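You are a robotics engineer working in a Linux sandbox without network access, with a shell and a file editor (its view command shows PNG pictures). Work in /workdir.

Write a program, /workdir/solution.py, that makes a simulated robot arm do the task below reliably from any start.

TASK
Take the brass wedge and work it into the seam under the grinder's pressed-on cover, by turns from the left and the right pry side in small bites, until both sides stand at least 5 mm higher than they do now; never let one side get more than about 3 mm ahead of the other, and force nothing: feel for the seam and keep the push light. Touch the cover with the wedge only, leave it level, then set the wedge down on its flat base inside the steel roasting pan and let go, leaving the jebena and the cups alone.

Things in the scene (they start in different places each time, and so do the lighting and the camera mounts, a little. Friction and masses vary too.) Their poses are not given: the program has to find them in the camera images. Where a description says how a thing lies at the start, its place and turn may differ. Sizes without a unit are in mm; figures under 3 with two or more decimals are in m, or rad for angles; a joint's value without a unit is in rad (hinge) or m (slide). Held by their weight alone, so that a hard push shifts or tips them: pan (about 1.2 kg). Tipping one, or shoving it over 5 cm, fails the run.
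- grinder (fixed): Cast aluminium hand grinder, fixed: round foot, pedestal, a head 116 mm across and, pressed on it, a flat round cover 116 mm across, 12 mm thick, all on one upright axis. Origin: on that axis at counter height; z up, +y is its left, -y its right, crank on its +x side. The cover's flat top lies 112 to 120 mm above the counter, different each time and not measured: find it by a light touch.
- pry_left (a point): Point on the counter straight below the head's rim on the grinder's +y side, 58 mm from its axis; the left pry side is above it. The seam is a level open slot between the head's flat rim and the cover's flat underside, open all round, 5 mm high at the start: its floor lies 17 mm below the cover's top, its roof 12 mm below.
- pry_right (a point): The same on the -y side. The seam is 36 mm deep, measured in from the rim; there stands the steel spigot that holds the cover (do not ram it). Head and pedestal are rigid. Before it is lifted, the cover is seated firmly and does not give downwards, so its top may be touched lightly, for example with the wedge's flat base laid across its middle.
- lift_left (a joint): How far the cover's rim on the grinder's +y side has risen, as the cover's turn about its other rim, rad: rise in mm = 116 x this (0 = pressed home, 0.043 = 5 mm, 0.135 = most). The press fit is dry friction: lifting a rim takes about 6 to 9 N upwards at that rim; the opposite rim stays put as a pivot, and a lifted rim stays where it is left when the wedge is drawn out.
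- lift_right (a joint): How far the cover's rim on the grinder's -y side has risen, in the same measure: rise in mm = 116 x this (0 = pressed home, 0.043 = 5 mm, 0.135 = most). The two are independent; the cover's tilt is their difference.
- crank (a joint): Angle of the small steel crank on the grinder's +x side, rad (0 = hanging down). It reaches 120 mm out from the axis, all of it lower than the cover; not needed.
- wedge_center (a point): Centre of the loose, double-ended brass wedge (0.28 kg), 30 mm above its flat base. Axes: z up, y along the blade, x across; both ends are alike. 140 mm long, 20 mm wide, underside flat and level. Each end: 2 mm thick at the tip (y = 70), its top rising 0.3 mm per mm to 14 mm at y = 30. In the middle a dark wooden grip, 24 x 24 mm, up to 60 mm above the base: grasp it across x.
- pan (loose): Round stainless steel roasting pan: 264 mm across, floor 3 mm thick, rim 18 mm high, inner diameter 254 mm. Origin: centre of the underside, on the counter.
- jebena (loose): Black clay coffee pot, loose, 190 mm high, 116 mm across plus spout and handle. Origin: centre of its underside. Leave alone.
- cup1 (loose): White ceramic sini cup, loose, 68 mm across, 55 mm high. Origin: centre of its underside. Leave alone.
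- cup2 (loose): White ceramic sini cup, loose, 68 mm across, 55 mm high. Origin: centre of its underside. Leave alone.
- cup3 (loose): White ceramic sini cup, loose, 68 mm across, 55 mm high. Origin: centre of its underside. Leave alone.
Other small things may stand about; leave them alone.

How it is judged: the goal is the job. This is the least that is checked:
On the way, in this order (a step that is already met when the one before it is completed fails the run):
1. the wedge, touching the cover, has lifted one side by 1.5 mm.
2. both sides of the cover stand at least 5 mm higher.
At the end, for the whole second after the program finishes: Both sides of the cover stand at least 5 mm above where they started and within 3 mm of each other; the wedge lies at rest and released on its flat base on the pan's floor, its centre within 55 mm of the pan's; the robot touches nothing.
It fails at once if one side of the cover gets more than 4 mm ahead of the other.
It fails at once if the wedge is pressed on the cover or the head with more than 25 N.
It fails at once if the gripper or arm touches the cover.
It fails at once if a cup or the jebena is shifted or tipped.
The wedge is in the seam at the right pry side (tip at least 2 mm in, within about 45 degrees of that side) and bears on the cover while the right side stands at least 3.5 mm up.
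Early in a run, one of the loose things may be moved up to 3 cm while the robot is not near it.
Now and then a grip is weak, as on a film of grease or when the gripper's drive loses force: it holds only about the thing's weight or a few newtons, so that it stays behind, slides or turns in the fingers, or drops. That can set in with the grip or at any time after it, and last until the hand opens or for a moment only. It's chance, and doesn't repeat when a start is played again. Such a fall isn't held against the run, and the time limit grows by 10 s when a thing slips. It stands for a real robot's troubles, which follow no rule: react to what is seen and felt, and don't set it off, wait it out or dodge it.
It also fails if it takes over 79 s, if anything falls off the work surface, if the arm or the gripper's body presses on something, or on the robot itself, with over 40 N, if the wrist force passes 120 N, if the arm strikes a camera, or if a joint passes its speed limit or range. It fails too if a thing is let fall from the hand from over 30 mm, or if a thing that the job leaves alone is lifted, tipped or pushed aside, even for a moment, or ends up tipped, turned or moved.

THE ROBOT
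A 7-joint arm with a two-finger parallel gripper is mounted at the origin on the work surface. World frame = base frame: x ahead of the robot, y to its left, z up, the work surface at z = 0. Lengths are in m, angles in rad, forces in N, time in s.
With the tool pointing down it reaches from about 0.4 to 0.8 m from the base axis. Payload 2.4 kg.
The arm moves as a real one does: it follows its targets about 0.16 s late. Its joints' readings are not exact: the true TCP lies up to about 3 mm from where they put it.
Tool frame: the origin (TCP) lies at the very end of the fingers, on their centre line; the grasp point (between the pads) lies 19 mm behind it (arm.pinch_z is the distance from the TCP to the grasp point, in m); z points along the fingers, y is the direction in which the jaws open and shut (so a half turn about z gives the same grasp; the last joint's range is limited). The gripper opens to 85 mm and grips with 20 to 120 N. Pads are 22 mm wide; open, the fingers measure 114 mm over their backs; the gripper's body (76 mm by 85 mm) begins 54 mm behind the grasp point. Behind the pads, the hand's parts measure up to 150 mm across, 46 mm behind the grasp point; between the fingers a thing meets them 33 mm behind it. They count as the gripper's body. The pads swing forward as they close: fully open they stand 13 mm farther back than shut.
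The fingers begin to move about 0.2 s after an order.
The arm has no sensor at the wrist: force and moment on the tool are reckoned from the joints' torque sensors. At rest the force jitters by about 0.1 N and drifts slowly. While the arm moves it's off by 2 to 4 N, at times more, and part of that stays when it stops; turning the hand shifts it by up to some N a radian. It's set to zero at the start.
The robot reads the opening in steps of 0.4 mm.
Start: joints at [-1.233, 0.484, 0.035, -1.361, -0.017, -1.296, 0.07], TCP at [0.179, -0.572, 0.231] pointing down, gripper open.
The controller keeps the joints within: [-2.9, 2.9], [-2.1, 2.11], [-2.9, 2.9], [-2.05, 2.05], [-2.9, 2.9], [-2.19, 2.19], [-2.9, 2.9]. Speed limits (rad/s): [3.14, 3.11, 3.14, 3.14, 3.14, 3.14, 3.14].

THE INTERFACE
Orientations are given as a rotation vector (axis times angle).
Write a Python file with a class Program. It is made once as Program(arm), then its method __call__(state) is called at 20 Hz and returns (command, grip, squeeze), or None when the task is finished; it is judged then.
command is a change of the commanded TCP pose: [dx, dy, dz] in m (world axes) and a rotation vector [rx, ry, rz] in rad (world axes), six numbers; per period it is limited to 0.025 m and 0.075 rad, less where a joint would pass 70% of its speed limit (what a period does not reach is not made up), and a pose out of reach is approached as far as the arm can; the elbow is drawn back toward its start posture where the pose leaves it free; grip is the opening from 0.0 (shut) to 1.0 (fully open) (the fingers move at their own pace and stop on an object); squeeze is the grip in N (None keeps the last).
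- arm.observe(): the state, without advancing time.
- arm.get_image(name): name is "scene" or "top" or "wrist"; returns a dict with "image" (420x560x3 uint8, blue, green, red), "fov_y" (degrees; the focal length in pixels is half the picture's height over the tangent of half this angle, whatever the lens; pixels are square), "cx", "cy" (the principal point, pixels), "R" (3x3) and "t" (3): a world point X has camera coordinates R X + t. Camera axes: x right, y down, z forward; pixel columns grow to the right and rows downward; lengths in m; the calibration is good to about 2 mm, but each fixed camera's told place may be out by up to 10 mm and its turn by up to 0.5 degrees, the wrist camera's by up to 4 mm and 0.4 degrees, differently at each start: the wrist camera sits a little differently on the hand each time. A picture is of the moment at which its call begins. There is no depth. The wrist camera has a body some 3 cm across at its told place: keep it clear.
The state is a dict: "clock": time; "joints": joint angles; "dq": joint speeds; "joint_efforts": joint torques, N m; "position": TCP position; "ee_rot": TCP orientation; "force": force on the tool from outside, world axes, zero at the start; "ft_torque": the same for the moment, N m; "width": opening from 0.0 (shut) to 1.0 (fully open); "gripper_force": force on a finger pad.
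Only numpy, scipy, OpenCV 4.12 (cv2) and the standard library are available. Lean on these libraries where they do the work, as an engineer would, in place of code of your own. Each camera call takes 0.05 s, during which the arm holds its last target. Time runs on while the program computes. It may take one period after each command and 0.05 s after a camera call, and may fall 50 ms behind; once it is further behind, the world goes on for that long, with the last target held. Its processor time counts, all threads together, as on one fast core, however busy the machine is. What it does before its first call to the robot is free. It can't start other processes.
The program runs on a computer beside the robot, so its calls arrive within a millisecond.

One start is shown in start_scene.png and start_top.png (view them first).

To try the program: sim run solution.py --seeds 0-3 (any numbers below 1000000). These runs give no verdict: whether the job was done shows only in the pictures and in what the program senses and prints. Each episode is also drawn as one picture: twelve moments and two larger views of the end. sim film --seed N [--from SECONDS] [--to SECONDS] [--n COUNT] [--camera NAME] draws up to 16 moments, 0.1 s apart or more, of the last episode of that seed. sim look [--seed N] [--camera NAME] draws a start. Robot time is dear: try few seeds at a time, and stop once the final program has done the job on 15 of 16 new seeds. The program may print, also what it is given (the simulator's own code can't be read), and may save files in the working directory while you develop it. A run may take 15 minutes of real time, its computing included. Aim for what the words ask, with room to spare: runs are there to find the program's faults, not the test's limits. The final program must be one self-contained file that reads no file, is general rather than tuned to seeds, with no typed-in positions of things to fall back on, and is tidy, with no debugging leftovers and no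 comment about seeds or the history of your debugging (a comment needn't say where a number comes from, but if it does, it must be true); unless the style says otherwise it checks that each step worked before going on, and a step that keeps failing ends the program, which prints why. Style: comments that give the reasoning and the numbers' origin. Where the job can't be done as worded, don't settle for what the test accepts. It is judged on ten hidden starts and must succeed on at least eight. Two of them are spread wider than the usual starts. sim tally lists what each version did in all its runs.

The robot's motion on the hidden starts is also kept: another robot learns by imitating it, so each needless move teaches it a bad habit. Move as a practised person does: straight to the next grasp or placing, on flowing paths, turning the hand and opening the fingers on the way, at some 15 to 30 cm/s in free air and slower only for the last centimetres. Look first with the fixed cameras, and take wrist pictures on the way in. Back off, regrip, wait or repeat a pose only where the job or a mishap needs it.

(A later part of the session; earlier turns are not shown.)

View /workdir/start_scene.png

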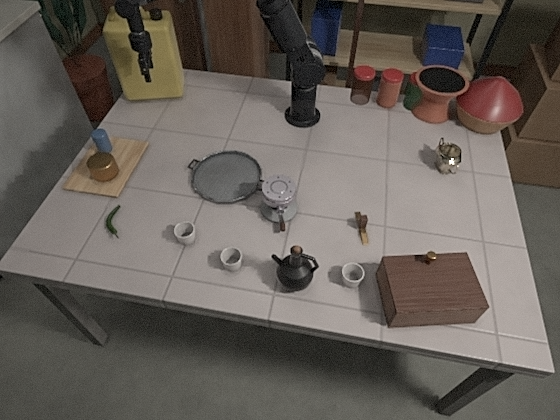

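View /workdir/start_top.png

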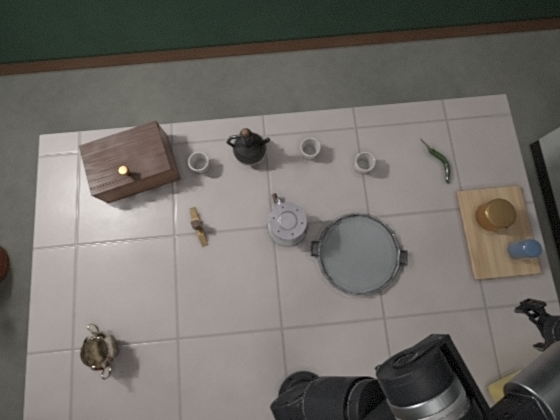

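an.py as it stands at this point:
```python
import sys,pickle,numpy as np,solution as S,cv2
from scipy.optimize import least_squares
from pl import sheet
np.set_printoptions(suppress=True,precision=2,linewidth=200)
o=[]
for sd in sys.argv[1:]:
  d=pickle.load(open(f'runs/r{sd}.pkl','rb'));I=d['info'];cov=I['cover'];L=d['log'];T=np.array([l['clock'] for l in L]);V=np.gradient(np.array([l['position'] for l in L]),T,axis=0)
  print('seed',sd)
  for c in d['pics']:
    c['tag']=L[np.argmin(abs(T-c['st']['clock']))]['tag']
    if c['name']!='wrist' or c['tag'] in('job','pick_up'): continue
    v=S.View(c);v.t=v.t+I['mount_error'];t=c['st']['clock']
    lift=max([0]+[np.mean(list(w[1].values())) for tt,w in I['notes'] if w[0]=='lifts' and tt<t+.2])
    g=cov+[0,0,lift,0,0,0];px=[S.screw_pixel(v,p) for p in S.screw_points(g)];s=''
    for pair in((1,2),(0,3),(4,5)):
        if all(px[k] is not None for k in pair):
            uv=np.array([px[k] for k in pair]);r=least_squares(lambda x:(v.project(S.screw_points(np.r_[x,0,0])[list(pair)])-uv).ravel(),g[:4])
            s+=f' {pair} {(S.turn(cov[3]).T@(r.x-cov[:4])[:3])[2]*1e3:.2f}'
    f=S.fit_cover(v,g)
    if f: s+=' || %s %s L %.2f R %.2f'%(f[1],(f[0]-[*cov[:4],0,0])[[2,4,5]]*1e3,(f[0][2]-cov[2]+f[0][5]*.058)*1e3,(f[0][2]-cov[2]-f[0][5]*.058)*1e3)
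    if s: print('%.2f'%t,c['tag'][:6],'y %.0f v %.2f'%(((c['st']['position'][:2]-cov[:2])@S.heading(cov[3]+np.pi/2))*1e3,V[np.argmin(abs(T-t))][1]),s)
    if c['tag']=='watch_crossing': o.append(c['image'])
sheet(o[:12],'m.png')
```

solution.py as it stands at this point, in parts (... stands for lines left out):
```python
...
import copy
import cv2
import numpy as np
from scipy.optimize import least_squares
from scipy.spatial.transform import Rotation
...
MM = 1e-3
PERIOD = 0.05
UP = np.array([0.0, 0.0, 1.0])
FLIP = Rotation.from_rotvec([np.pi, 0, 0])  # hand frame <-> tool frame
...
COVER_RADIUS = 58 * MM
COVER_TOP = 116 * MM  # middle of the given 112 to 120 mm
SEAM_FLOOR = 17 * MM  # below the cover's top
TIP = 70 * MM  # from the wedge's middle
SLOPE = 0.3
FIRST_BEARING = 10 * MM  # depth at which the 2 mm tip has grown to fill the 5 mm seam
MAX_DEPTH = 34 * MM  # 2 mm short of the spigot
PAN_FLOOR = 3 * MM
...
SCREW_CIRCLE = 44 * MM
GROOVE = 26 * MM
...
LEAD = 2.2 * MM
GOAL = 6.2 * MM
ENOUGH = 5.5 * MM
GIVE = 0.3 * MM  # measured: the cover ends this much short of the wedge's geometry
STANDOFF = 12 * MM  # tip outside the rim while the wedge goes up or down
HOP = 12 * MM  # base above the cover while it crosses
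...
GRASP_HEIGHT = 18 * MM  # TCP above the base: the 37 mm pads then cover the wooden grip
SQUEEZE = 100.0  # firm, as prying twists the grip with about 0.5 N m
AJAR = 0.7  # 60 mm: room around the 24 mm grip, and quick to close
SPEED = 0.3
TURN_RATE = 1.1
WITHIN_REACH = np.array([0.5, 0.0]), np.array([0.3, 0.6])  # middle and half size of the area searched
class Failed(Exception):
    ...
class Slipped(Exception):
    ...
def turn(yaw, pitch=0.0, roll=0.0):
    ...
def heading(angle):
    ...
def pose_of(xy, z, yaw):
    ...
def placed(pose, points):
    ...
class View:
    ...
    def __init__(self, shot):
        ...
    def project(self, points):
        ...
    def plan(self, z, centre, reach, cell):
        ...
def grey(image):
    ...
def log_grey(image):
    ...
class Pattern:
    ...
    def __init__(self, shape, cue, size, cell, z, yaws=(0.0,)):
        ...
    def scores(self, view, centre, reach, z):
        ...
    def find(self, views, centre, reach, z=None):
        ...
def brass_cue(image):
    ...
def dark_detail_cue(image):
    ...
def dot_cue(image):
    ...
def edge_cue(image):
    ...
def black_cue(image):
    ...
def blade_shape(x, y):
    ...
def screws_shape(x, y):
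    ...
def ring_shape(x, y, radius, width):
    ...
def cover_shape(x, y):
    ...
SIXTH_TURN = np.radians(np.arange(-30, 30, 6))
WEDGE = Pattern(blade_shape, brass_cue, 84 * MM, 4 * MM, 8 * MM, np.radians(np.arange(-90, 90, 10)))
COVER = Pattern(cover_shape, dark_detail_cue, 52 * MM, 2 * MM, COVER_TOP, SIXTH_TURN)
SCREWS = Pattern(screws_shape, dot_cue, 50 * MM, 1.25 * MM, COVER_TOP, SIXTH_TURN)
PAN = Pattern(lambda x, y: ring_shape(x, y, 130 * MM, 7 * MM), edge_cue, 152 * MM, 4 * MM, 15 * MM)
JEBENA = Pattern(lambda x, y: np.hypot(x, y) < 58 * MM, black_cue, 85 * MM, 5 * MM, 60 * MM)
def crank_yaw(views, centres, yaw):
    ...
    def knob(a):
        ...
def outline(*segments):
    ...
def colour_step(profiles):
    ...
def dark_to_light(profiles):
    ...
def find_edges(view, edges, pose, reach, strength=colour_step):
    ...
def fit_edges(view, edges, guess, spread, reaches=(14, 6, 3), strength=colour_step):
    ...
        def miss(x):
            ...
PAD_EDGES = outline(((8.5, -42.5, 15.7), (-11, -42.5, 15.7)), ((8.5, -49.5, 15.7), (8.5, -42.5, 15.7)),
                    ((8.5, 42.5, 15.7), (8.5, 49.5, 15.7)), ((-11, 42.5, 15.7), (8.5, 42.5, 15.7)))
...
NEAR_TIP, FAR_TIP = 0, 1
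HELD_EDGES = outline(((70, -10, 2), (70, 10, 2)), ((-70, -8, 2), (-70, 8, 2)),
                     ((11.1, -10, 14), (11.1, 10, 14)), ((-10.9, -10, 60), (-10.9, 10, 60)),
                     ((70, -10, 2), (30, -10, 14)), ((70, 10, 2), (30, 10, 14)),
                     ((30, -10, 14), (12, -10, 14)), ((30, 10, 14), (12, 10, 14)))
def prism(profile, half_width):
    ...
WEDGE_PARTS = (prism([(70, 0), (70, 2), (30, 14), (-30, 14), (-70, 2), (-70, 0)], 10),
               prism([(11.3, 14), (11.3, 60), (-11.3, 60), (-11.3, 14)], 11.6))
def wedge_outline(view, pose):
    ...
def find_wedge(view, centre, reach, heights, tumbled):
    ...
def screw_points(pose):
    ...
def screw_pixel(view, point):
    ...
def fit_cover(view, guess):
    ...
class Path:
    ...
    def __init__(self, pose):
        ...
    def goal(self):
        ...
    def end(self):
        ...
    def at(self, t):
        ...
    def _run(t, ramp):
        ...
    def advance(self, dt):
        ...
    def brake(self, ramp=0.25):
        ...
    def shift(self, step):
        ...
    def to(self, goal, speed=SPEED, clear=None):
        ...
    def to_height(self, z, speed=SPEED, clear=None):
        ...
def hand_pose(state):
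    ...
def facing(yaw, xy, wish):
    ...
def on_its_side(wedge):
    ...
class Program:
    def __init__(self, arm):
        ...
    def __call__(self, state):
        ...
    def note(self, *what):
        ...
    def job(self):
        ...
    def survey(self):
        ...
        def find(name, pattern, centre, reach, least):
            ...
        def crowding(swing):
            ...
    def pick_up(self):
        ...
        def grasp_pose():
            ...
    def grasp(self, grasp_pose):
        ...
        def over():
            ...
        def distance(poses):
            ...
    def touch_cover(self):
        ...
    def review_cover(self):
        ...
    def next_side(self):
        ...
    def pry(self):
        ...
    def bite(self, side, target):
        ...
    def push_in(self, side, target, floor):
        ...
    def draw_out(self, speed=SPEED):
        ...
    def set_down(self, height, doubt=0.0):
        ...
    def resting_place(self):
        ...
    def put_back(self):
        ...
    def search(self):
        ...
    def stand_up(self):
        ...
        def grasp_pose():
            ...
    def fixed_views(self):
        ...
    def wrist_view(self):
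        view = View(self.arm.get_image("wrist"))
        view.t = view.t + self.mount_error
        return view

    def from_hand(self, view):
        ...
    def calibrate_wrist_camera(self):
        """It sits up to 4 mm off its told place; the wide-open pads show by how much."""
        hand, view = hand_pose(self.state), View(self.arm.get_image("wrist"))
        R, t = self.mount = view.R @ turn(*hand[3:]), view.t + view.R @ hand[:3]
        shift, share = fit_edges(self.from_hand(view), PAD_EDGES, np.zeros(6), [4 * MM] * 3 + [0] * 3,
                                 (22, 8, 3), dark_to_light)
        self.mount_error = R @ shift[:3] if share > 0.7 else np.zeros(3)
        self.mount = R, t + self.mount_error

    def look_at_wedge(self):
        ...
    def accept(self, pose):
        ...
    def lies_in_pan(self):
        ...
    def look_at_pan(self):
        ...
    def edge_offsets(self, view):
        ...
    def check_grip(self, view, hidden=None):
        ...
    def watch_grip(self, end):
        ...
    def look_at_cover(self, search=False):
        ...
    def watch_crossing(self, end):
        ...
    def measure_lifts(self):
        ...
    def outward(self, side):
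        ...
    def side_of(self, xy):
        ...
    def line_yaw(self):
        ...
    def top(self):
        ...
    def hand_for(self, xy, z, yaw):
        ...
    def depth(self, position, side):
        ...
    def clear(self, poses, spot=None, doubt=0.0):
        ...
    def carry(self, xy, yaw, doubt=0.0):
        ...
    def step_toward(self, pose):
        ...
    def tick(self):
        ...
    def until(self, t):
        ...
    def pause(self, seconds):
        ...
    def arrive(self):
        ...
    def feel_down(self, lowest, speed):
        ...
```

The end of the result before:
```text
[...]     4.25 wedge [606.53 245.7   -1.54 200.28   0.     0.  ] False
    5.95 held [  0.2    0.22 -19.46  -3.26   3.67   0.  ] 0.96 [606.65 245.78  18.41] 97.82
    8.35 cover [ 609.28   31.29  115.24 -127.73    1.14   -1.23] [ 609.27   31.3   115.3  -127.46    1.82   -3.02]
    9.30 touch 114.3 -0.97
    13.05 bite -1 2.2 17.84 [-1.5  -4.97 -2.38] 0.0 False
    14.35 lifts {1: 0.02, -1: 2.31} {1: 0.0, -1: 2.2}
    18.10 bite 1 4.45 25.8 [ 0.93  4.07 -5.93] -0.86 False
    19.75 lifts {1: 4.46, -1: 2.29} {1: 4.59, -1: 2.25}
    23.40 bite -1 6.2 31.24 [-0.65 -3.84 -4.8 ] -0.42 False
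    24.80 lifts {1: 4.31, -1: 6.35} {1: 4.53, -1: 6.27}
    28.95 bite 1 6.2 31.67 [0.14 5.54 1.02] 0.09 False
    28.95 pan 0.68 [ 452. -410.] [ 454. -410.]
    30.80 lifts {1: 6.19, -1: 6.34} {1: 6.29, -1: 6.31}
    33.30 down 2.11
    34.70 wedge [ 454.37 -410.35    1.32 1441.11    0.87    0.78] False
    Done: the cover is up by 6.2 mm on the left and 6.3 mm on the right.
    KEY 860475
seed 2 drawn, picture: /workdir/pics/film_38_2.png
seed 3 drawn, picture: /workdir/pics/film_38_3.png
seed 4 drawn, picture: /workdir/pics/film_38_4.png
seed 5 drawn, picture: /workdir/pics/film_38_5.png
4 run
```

```bash
cd /workdir; python3 an.py 2; cat > mv.py <<'E'
import sys,pickle,numpy as np
np.set_printoptions(suppress=True,precision=1,linewidth=200)
for sd in sys.argv[1:]:
    I=pickle.load(open(f'runs/r{sd}.pkl','rb'))['info'];M=I['moves']
    for h in(None,0,1):
        A=np.array([m for t,k,m in M if k==h])
        if len(A): print(sd,h,len(A),'max',A.max(0),'second',np.sort(A,1)[:,-2].max().round(1),end=' | ')
    print(I['held_offsets'])
E
python3 mv.py 2 3 4 5
```

View /workdir/m.png

```text
seed 2
2 None 12 max [1.1 0.4 0.4 0.1] second 0.4 | 2 0 11 max [0.  0.4 0.4 0.1] second 0.4 | 2 1 10 max [1.1 0.  0.4 4.7] second 1.1 | [-0.  -0.1 -0.1 -0.1]
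3 None 12 max [0.4 0.4 0.4 0.2] second 0.3 | 3 0 9 max [0.  0.7 0.6 0.1] second 0.6 | 3 1 10 max [0.9 0.  0.4 4.3] second 0.7 | [-0.1 -0.  -0.1 -0. ]
4 None 12 max [0.4 0.7 0.3 0.5] second 0.4 | 4 0 9 max [0.  0.7 0.3 0.6] second 0.6 | 4 1 9 max [0.2 0.  0.6 1.3] second 0.6 | [ 0.1  0.  -0.1 -0.1]
5 None 12 max [0.7 0.4 0.2 0.4] second 0.4 | 5 0 9 max [0.  0.7 0.2 0.1] second 0.2 | 5 1 10 max [1.3 0.  0.5 2. ] second 0.9 | [-0.  -0.1  0.3 -0.2]
Traceback (most recent call last):
  File "/workdir/an.py", line 20, in <module>
    if f: s+=' || %s %s L %.2f R %.2f'%(f[1],(f[0]-[*cov[:4],0,0])[[2,4,5]]*1e3,(f[0][2]-cov[2]+f[0][5]*.058)*1e3,(f[0][2]-cov[2]-f[0][5]*.058)*1e3)
       ^
ValueError: The truth value of an array with more than one element is ambiguous. Use a.any() or a.all()
```

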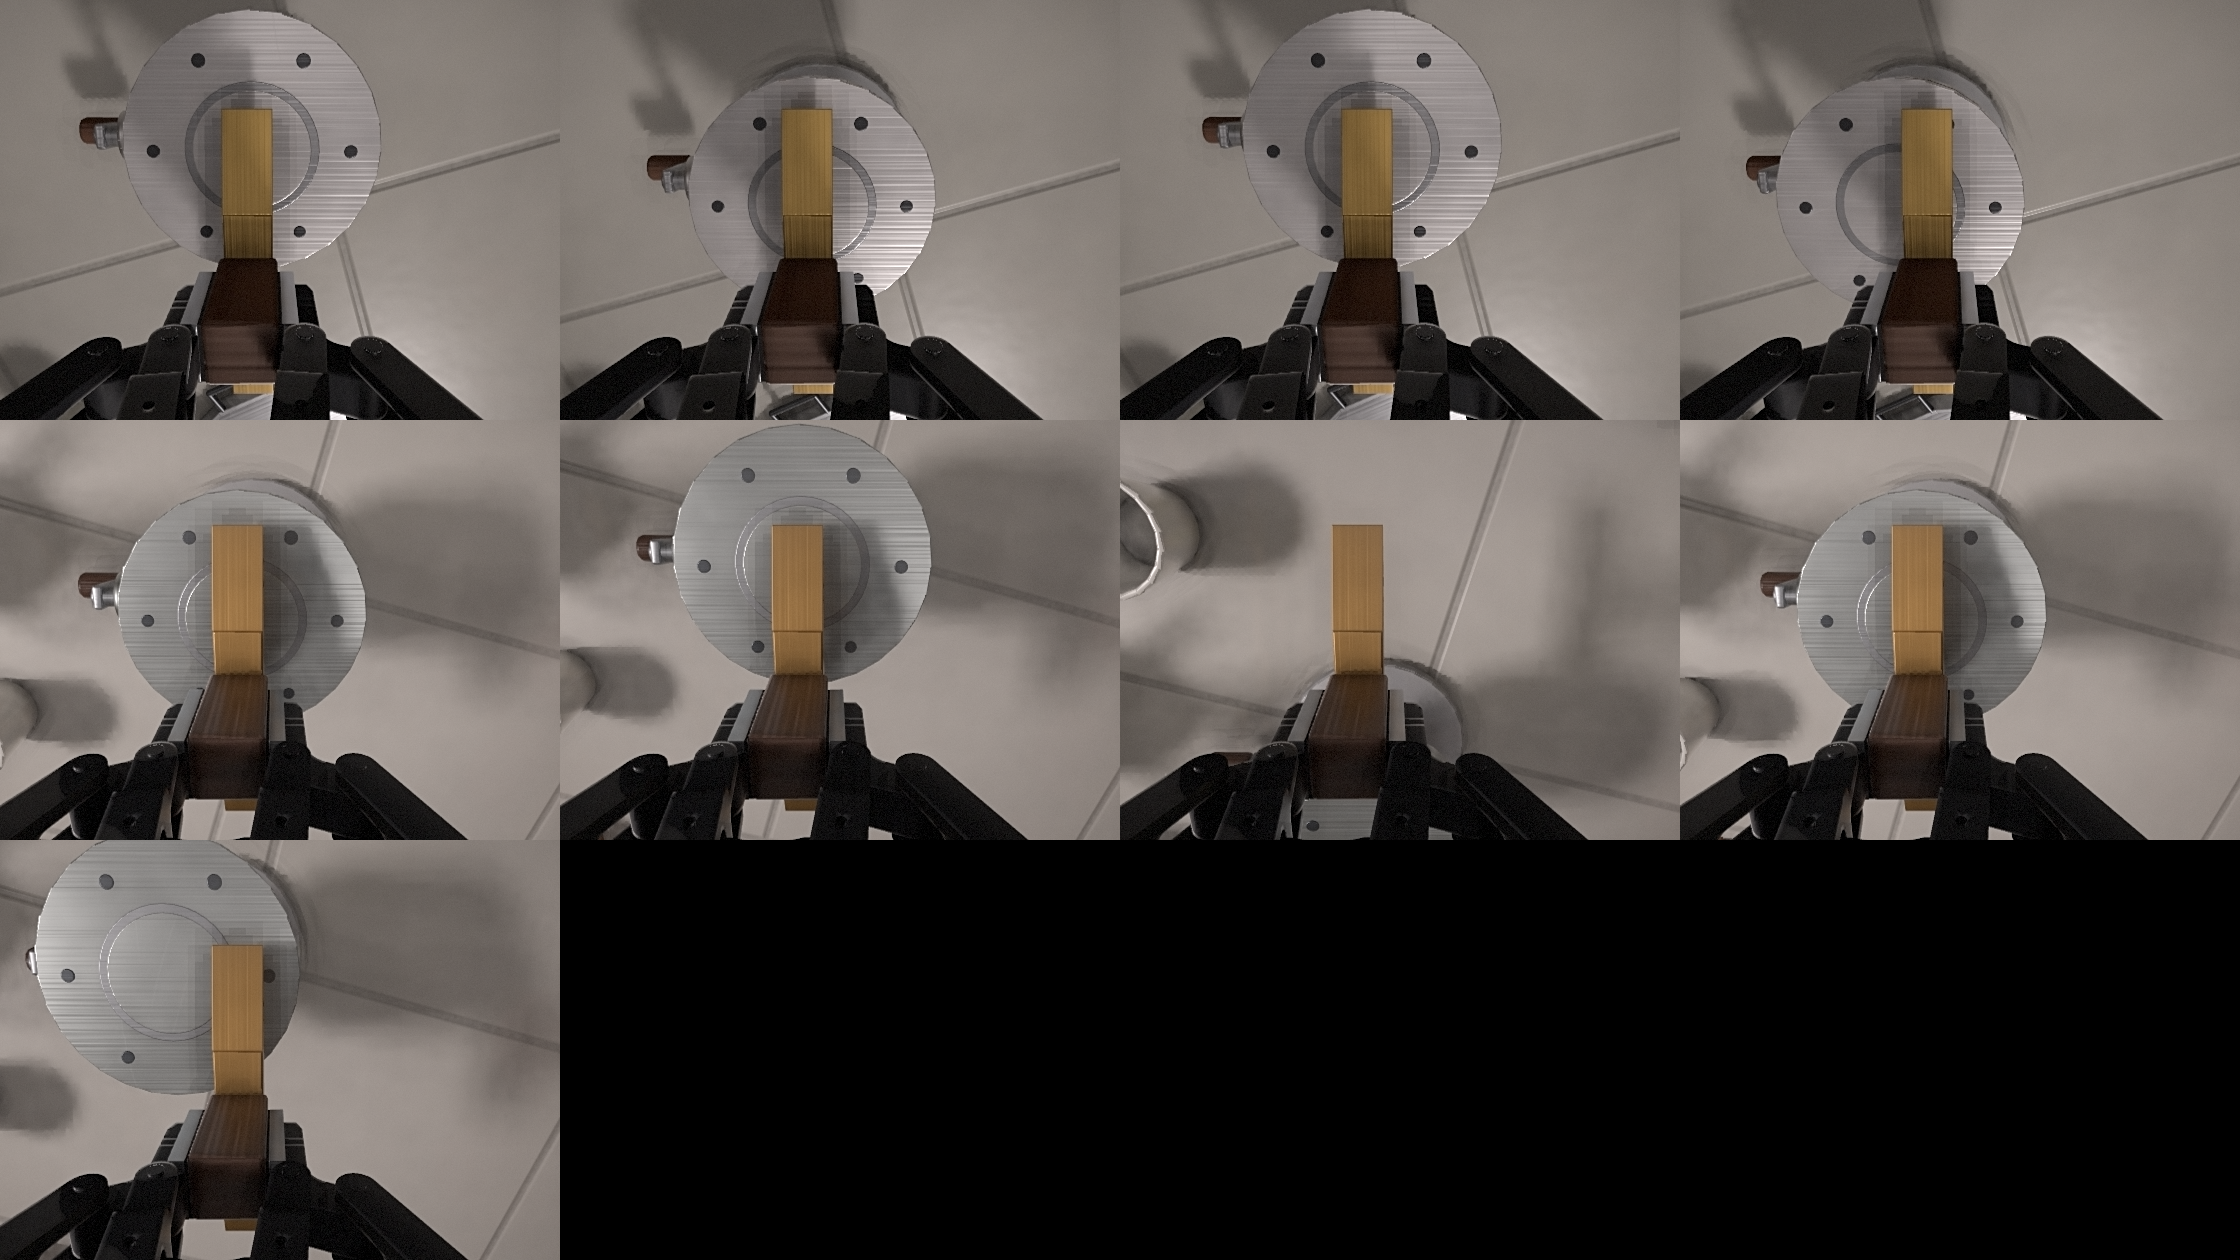

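```bash
cd /workdir; python3 - <<'E'
s=open('an.py').read()
a=s.index("    if f: s+=");b=s.index("    if s: print")
s=s[:a]+"    s+=' seen %s'%[k for k in range(6) if px[k] is not None] if any(p is not None for p in px) else ''\n    if f is not None: s+=' || %s L %.2f R %.2f'%((f-cov)*1e3,(f[2]-cov[2]+f[5]*.058)*1e3,(f[2]-cov[2]-f[5]*.058)*1e3)\n"+s[b:]
s=s.replace("c['tag']=='watch_crossing'","s and c['tag'] in('watch_crossing','touch_cover','feel_down')")
open('an.py','w').write(s)
E
python3 an.py 2
```

View /workdir/m.png

```text
seed 2
6.15 touch_ y -8 v 0.14  (0, 3) 0.20 seen [0, 3, 4] || [-0.01  0.26  0.14  0.3   1.8  -3.98] L -0.55 R 0.83
6.70 feel_d y 3 v -0.01  (0, 3) -0.17 (4, 5) 0.12 seen [0, 3, 4, 5] || [ 0.01 -0.29 -0.08  0.8   1.2   0.85] L -0.49 R 0.33
7.70 bite y 1 v -0.00  (0, 3) -0.17 (4, 5) 0.16 seen [0, 3, 4, 5] || [ 0.14 -0.2   0.01  1.63  0.79  5.21] L -0.14 R 0.17
9.15 push_i y 139 v 0.03  (1, 2) -0.25 seen [1, 2]
10.60 push_i y 121 v -0.01  (1, 2) 0.07 seen [1, 2]
10.90 push_i y 118 v -0.01  (1, 2) 0.08 seen [1, 2]
11.20 push_i y 115 v -0.01  (1, 2) 0.84 seen [1, 2]
11.50 push_i y 111 v -0.01  (1, 2) 1.71 seen [1, 2]
11.60 watch_ y 110 v -0.01  (1, 2) 1.96 seen [1, 2]
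12.90 watch_ y 51 v -0.28  seen [2]
18.30 watch_ y 40 v 0.29  seen [2, 3]
18.90 push_i y 141 v 0.01  (1, 2) 2.61 seen [1, 2]
20.85 push_i y 113 v -0.01  (1, 2) 2.88 seen [1, 2]
21.20 push_i y 109 v -0.01  (1, 2) 2.90 seen [1, 2]
21.50 push_i y 106 v -0.01  (1, 2) 3.71 seen [1, 2]
21.80 push_i y 102 v -0.01  (1, 2) 4.81 (0, 3) 4.69 seen [0, 1, 2, 3] || [ 0.4  -0.46  4.78  1.45  0.61  9.19] L 4.85 R 4.70
22.10 push_i y 98 v -0.01  (1, 2) 5.79 (0, 3) 5.30 seen [0, 1, 2, 3] || [ 0.39 -0.54  5.41  1.66  1.15 19.73] L 6.10 R 4.73
22.20 watch_ y 97 v -0.01  (1, 2) 5.99 (0, 3) 5.43 seen [0, 1, 2, 3] || [ 0.38 -0.56  5.51  1.68  0.48 20.32] L 6.22 R 4.79
23.65 watch_ y 51 v -0.28  seen [2]
```

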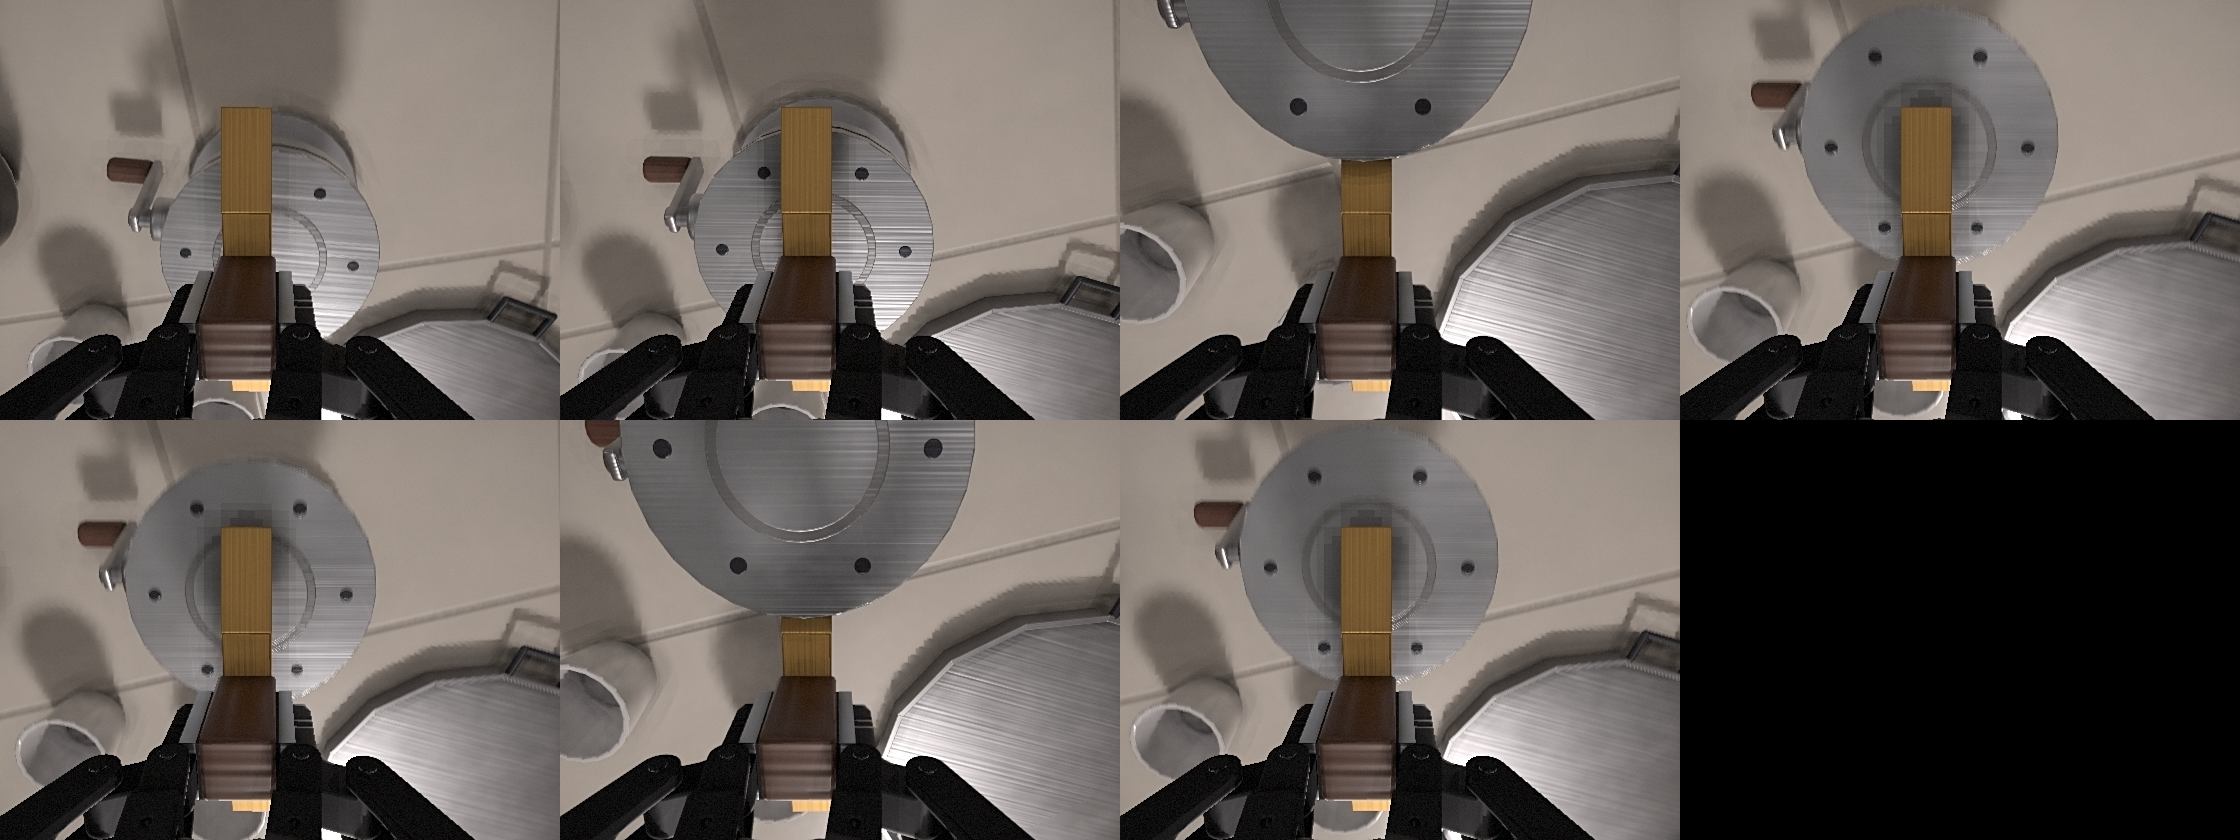

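```bash
cd /workdir; cat > t4.py <<'E'
import sys,pickle,numpy as np,solution as S,cv2
from solution import *
np.set_printoptions(suppress=True,precision=2,linewidth=200)
old=S.screw_pixel;Q=[]
def new(view, point):
    cell, n, m = 0.25 * MM, 29, 17
    patch = cv2.GaussianBlur(log_grey(view.plan(point[2], point[:2], n * cell, cell)), (0, 0), 1.2)
    head = np.tanh((np.hypot(*np.mgrid[-m:m + 1, -m:m + 1]) * cell - 2.85 * MM) / (0.5 * MM)).astype(np.float32)
    match = cv2.matchTemplate(patch, head, cv2.TM_CCOEFF_NORMED)
    _, score, _, (col, row) = cv2.minMaxLoc(match)
    Q.append(round(score,2))
    if score < 0.8 or not (0 < col < len(match) - 1 and 0 < row < len(match) - 1): return None
    a, b, c = np.array([match[row, col - 1:col + 2], match[row - 1:row + 2, col]]).T
    centre = np.array([col, row]) + 0.5 * (c - a) / (2 * b - a - c) + m - n
    pixel = view.project(point + np.r_[centre * cell, 0])
    inside = np.all((pixel > 14) & (pixel < np.array(view.image.shape[1::-1]) - 14))
    return pixel if inside else None
for sd in sys.argv[1:]:
  d=pickle.load(open(f'runs/r{sd}.pkl','rb'));I=d['info'];cov=I['cover'];L=d['log'];T=np.array([l['clock'] for l in L])
  print('seed',sd)
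  for c in d['pics'][3:]:
    t=c['st']['clock'];y=(c['st']['position'][:2]-cov[:2])@S.heading(cov[3]+np.pi/2)
    if c['name']!='wrist' or abs(y)>.07: continue
    v=S.View(c);v.t=v.t+I['mount_error']
    nb=sum(1 for tt,w in I['notes'] if w[0]=='bite' and tt<t);g=cov+[0,0,[0,.0011,.0033,.0053,.0062][nb],0,0,0];s='%5.2f %d y%4.0f'%(t,nb,y*1e3)
    for fn in(old,new):
        S.screw_pixel=fn;Q.clear();f=S.fit_cover(v,g)
        s+=' || L %5.2f R %5.2f'%((f[2]-cov[2]+f[5]*.058)*1e3,(f[2]-cov[2]-f[5]*.058)*1e3) if f is not None else ' ||       none     '
    print(s,Q)
E
python3 t4.py 0 1 2 3 4 5
```

```text
seed 0
 5.85 0 y -17 || L  0.21 R  0.08 || L -0.10 R -0.12 [0.99, 0.26, 0.31, 0.97, 0.98, 0.99]
 6.30 0 y  -2 || L  0.48 R -0.02 || L  0.15 R -0.45 [0.99, 0.47, 0.21, 0.97, 0.98, 0.98]
12.65 1 y  49 || L  2.87 R -0.22 || L  2.45 R -0.10 [0.99, 0.96, 0.98, 0.99, 0.98, 0.99]
18.35 2 y  24 || L  3.24 R  4.83 || L  3.05 R  4.54 [0.99, 0.3, 0.77, 0.97, 0.98, 0.98]
23.80 3 y  49 || L  6.38 R  5.14 || L  6.02 R  5.22 [0.99, 0.96, 0.98, 0.98, 0.98, 0.99]
29.65 4 y  23 || L  6.25 R  6.48 || L  5.96 R  6.31 [0.99, 0.97, 0.44, 0.98, 0.49, 0.99]
seed 1
 7.75 0 y  20 || L  0.68 R -0.31 || L  0.26 R -0.47 [0.98, 0.41, 0.53, 0.98, 0.97, 0.24]
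 8.20 0 y   2 || L  0.63 R -0.22 || L  0.87 R -1.43 [0.97, 0.44, 0.34, 0.98, 0.96, 0.94]
14.55 1 y  26 || L  0.46 R  2.86 || L  0.33 R  1.45 [0.98, 0.17, 0.97, 0.91, 0.95, 0.96]
19.60 2 y  51 || L  5.75 R  3.20 || L  5.36 R  3.04 [0.97, 0.94, 0.95, 0.95, 0.97, 0.98]
25.50 3 y  26 || L  5.74 R  6.52 || L  5.30 R  5.61 [0.97, 0.19, 0.94, 0.89, 0.95, 0.96]
30.80 4 y  56 || L  6.70 R  6.95 || L  6.97 R  6.94 [0.95, 0.96, 0.39, 0.85, 0.97, 0.96]
seed 2
 6.15 0 y  -8 || L -0.55 R  0.83 || L -0.21 R  0.80 [0.98, 0.47, 0.35, 0.98, 0.98, 0.37]
 6.70 0 y   3 || L -0.49 R  0.33 || L -0.05 R -0.66 [0.98, 0.37, 0.52, 0.95, 0.97, 0.94]
 7.70 0 y   1 || L -0.14 R  0.17 || L -0.06 R -0.39 [0.99, 0.3, 0.29, 0.95, 0.94, 0.97]
12.90 1 y  51 ||       none      || L  1.90 R  0.05 [0.94, 0.95, 0.94, 0.96, 0.96, 0.95]
18.30 2 y  40 ||       none      || L  2.15 R  4.44 [0.94, 0.96, 0.95, 0.95, 0.96, 0.95]
23.65 3 y  51 ||       none      || L  5.93 R  4.84 [0.95, 0.94, 0.94, 0.96, 0.95, 0.95]
29.60 4 y  37 ||       none      || L  5.89 R  5.95 [0.11, 0.94, 0.93, 0.94, 0.96, 0.84]
seed 3
 6.25 0 y -21 || L  0.35 R -0.34 || L  0.88 R -0.61 [0.26, 0.28, 0.31, 0.99, 0.96, 0.98]
 6.75 0 y  -2 || L -0.06 R  0.06 || L  0.33 R -0.56 [0.97, 0.1, 0.34, 0.98, 0.94, 0.97]
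 7.70 0 y   0 || L  0.08 R -0.02 || L -0.03 R -0.21 [0.97, 0.2, 0.24, 0.98, 0.98, 0.94]
12.80 1 y  50 || L  2.31 R -0.24 || L  1.72 R  0.10 [0.98, 0.94, 0.97, 0.99, 0.98, 0.99]
18.20 2 y  40 || L  2.36 R  4.35 || L  1.87 R  4.58 [0.99, 0.93, 0.97, 0.99, 0.98, 0.98]
23.40 3 y  50 || L  6.55 R  4.36 || L  6.00 R  4.63 [0.98, 0.95, 0.98, 0.98, 0.98, 0.99]
29.35 4 y  47 || L  6.70 R  6.30 || L  6.47 R  6.13 [0.97, 0.97, 0.97, 0.7, 0.98, 0.98]
seed 4
 7.85 0 y  13 || L  0.05 R -0.06 || L  0.13 R -0.24 [0.98, 0.6, 0.36, 0.98, 0.97, 0.99]
 8.35 0 y  -2 || L  0.15 R -0.11 || L  0.49 R -0.76 [0.99, 0.45, 0.32, 0.96, 0.96, 0.96]
 9.30 0 y   0 || L  0.40 R -0.30 || L  0.39 R -0.65 [0.98, 0.22, 0.54, 0.96, 0.97, 0.96]
14.55 1 y  40 || L -0.00 R  2.20 || L -0.27 R  2.18 [0.99, 0.97, 0.97, 0.98, 0.98, 0.99]
19.30 2 y  50 || L  4.79 R  2.30 || L  4.34 R  2.48 [0.99, 0.96, 0.98, 0.98, 0.98, 0.99]
25.15 3 y  40 || L  4.69 R  6.50 || L  4.43 R  6.42 [0.99, 0.96, 0.97, 0.98, 0.98, 0.99]
30.45 4 y  53 || L  6.32 R  6.48 || L  6.01 R  6.45 [0.98, 0.32, 0.98, 0.98, 0.98, 0.99]
seed 5
 7.85 0 y   5 || L -0.10 R  0.04 || L -0.99 R  0.41 [0.99, 0.99, 0.96, 0.99, 0.52, 0.4]
 8.35 0 y  -1 || L -0.14 R  0.20 || L  0.25 R -0.27 [0.99, 0.99, 0.78, 0.99, 0.49, 0.51]
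 9.30 0 y  -0 || L  0.09 R -0.10 || L -0.26 R -0.06 [0.98, 0.99, 0.98, 0.99, 0.53, 0.46]
14.35 1 y -50 || L -0.06 R  2.41 || L  0.14 R  2.05 [0.98, 0.99, 0.99, 0.98, 0.93, 0.98]
19.75 2 y -40 || L  4.31 R  2.43 || L  4.26 R  2.26 [0.99, 0.99, 0.99, 0.98, 0.97, 0.98]
24.80 3 y -50 || L  4.23 R  6.44 || L  4.42 R  6.06 [0.99, 0.99, 0.99, 0.98, 0.94, 0.98]
30.80 4 y -38 || L  6.06 R  6.46 || L  6.91 R  6.64 [0.99, 0.99, 0.98, 0.88, 0.53, 0.98]
```

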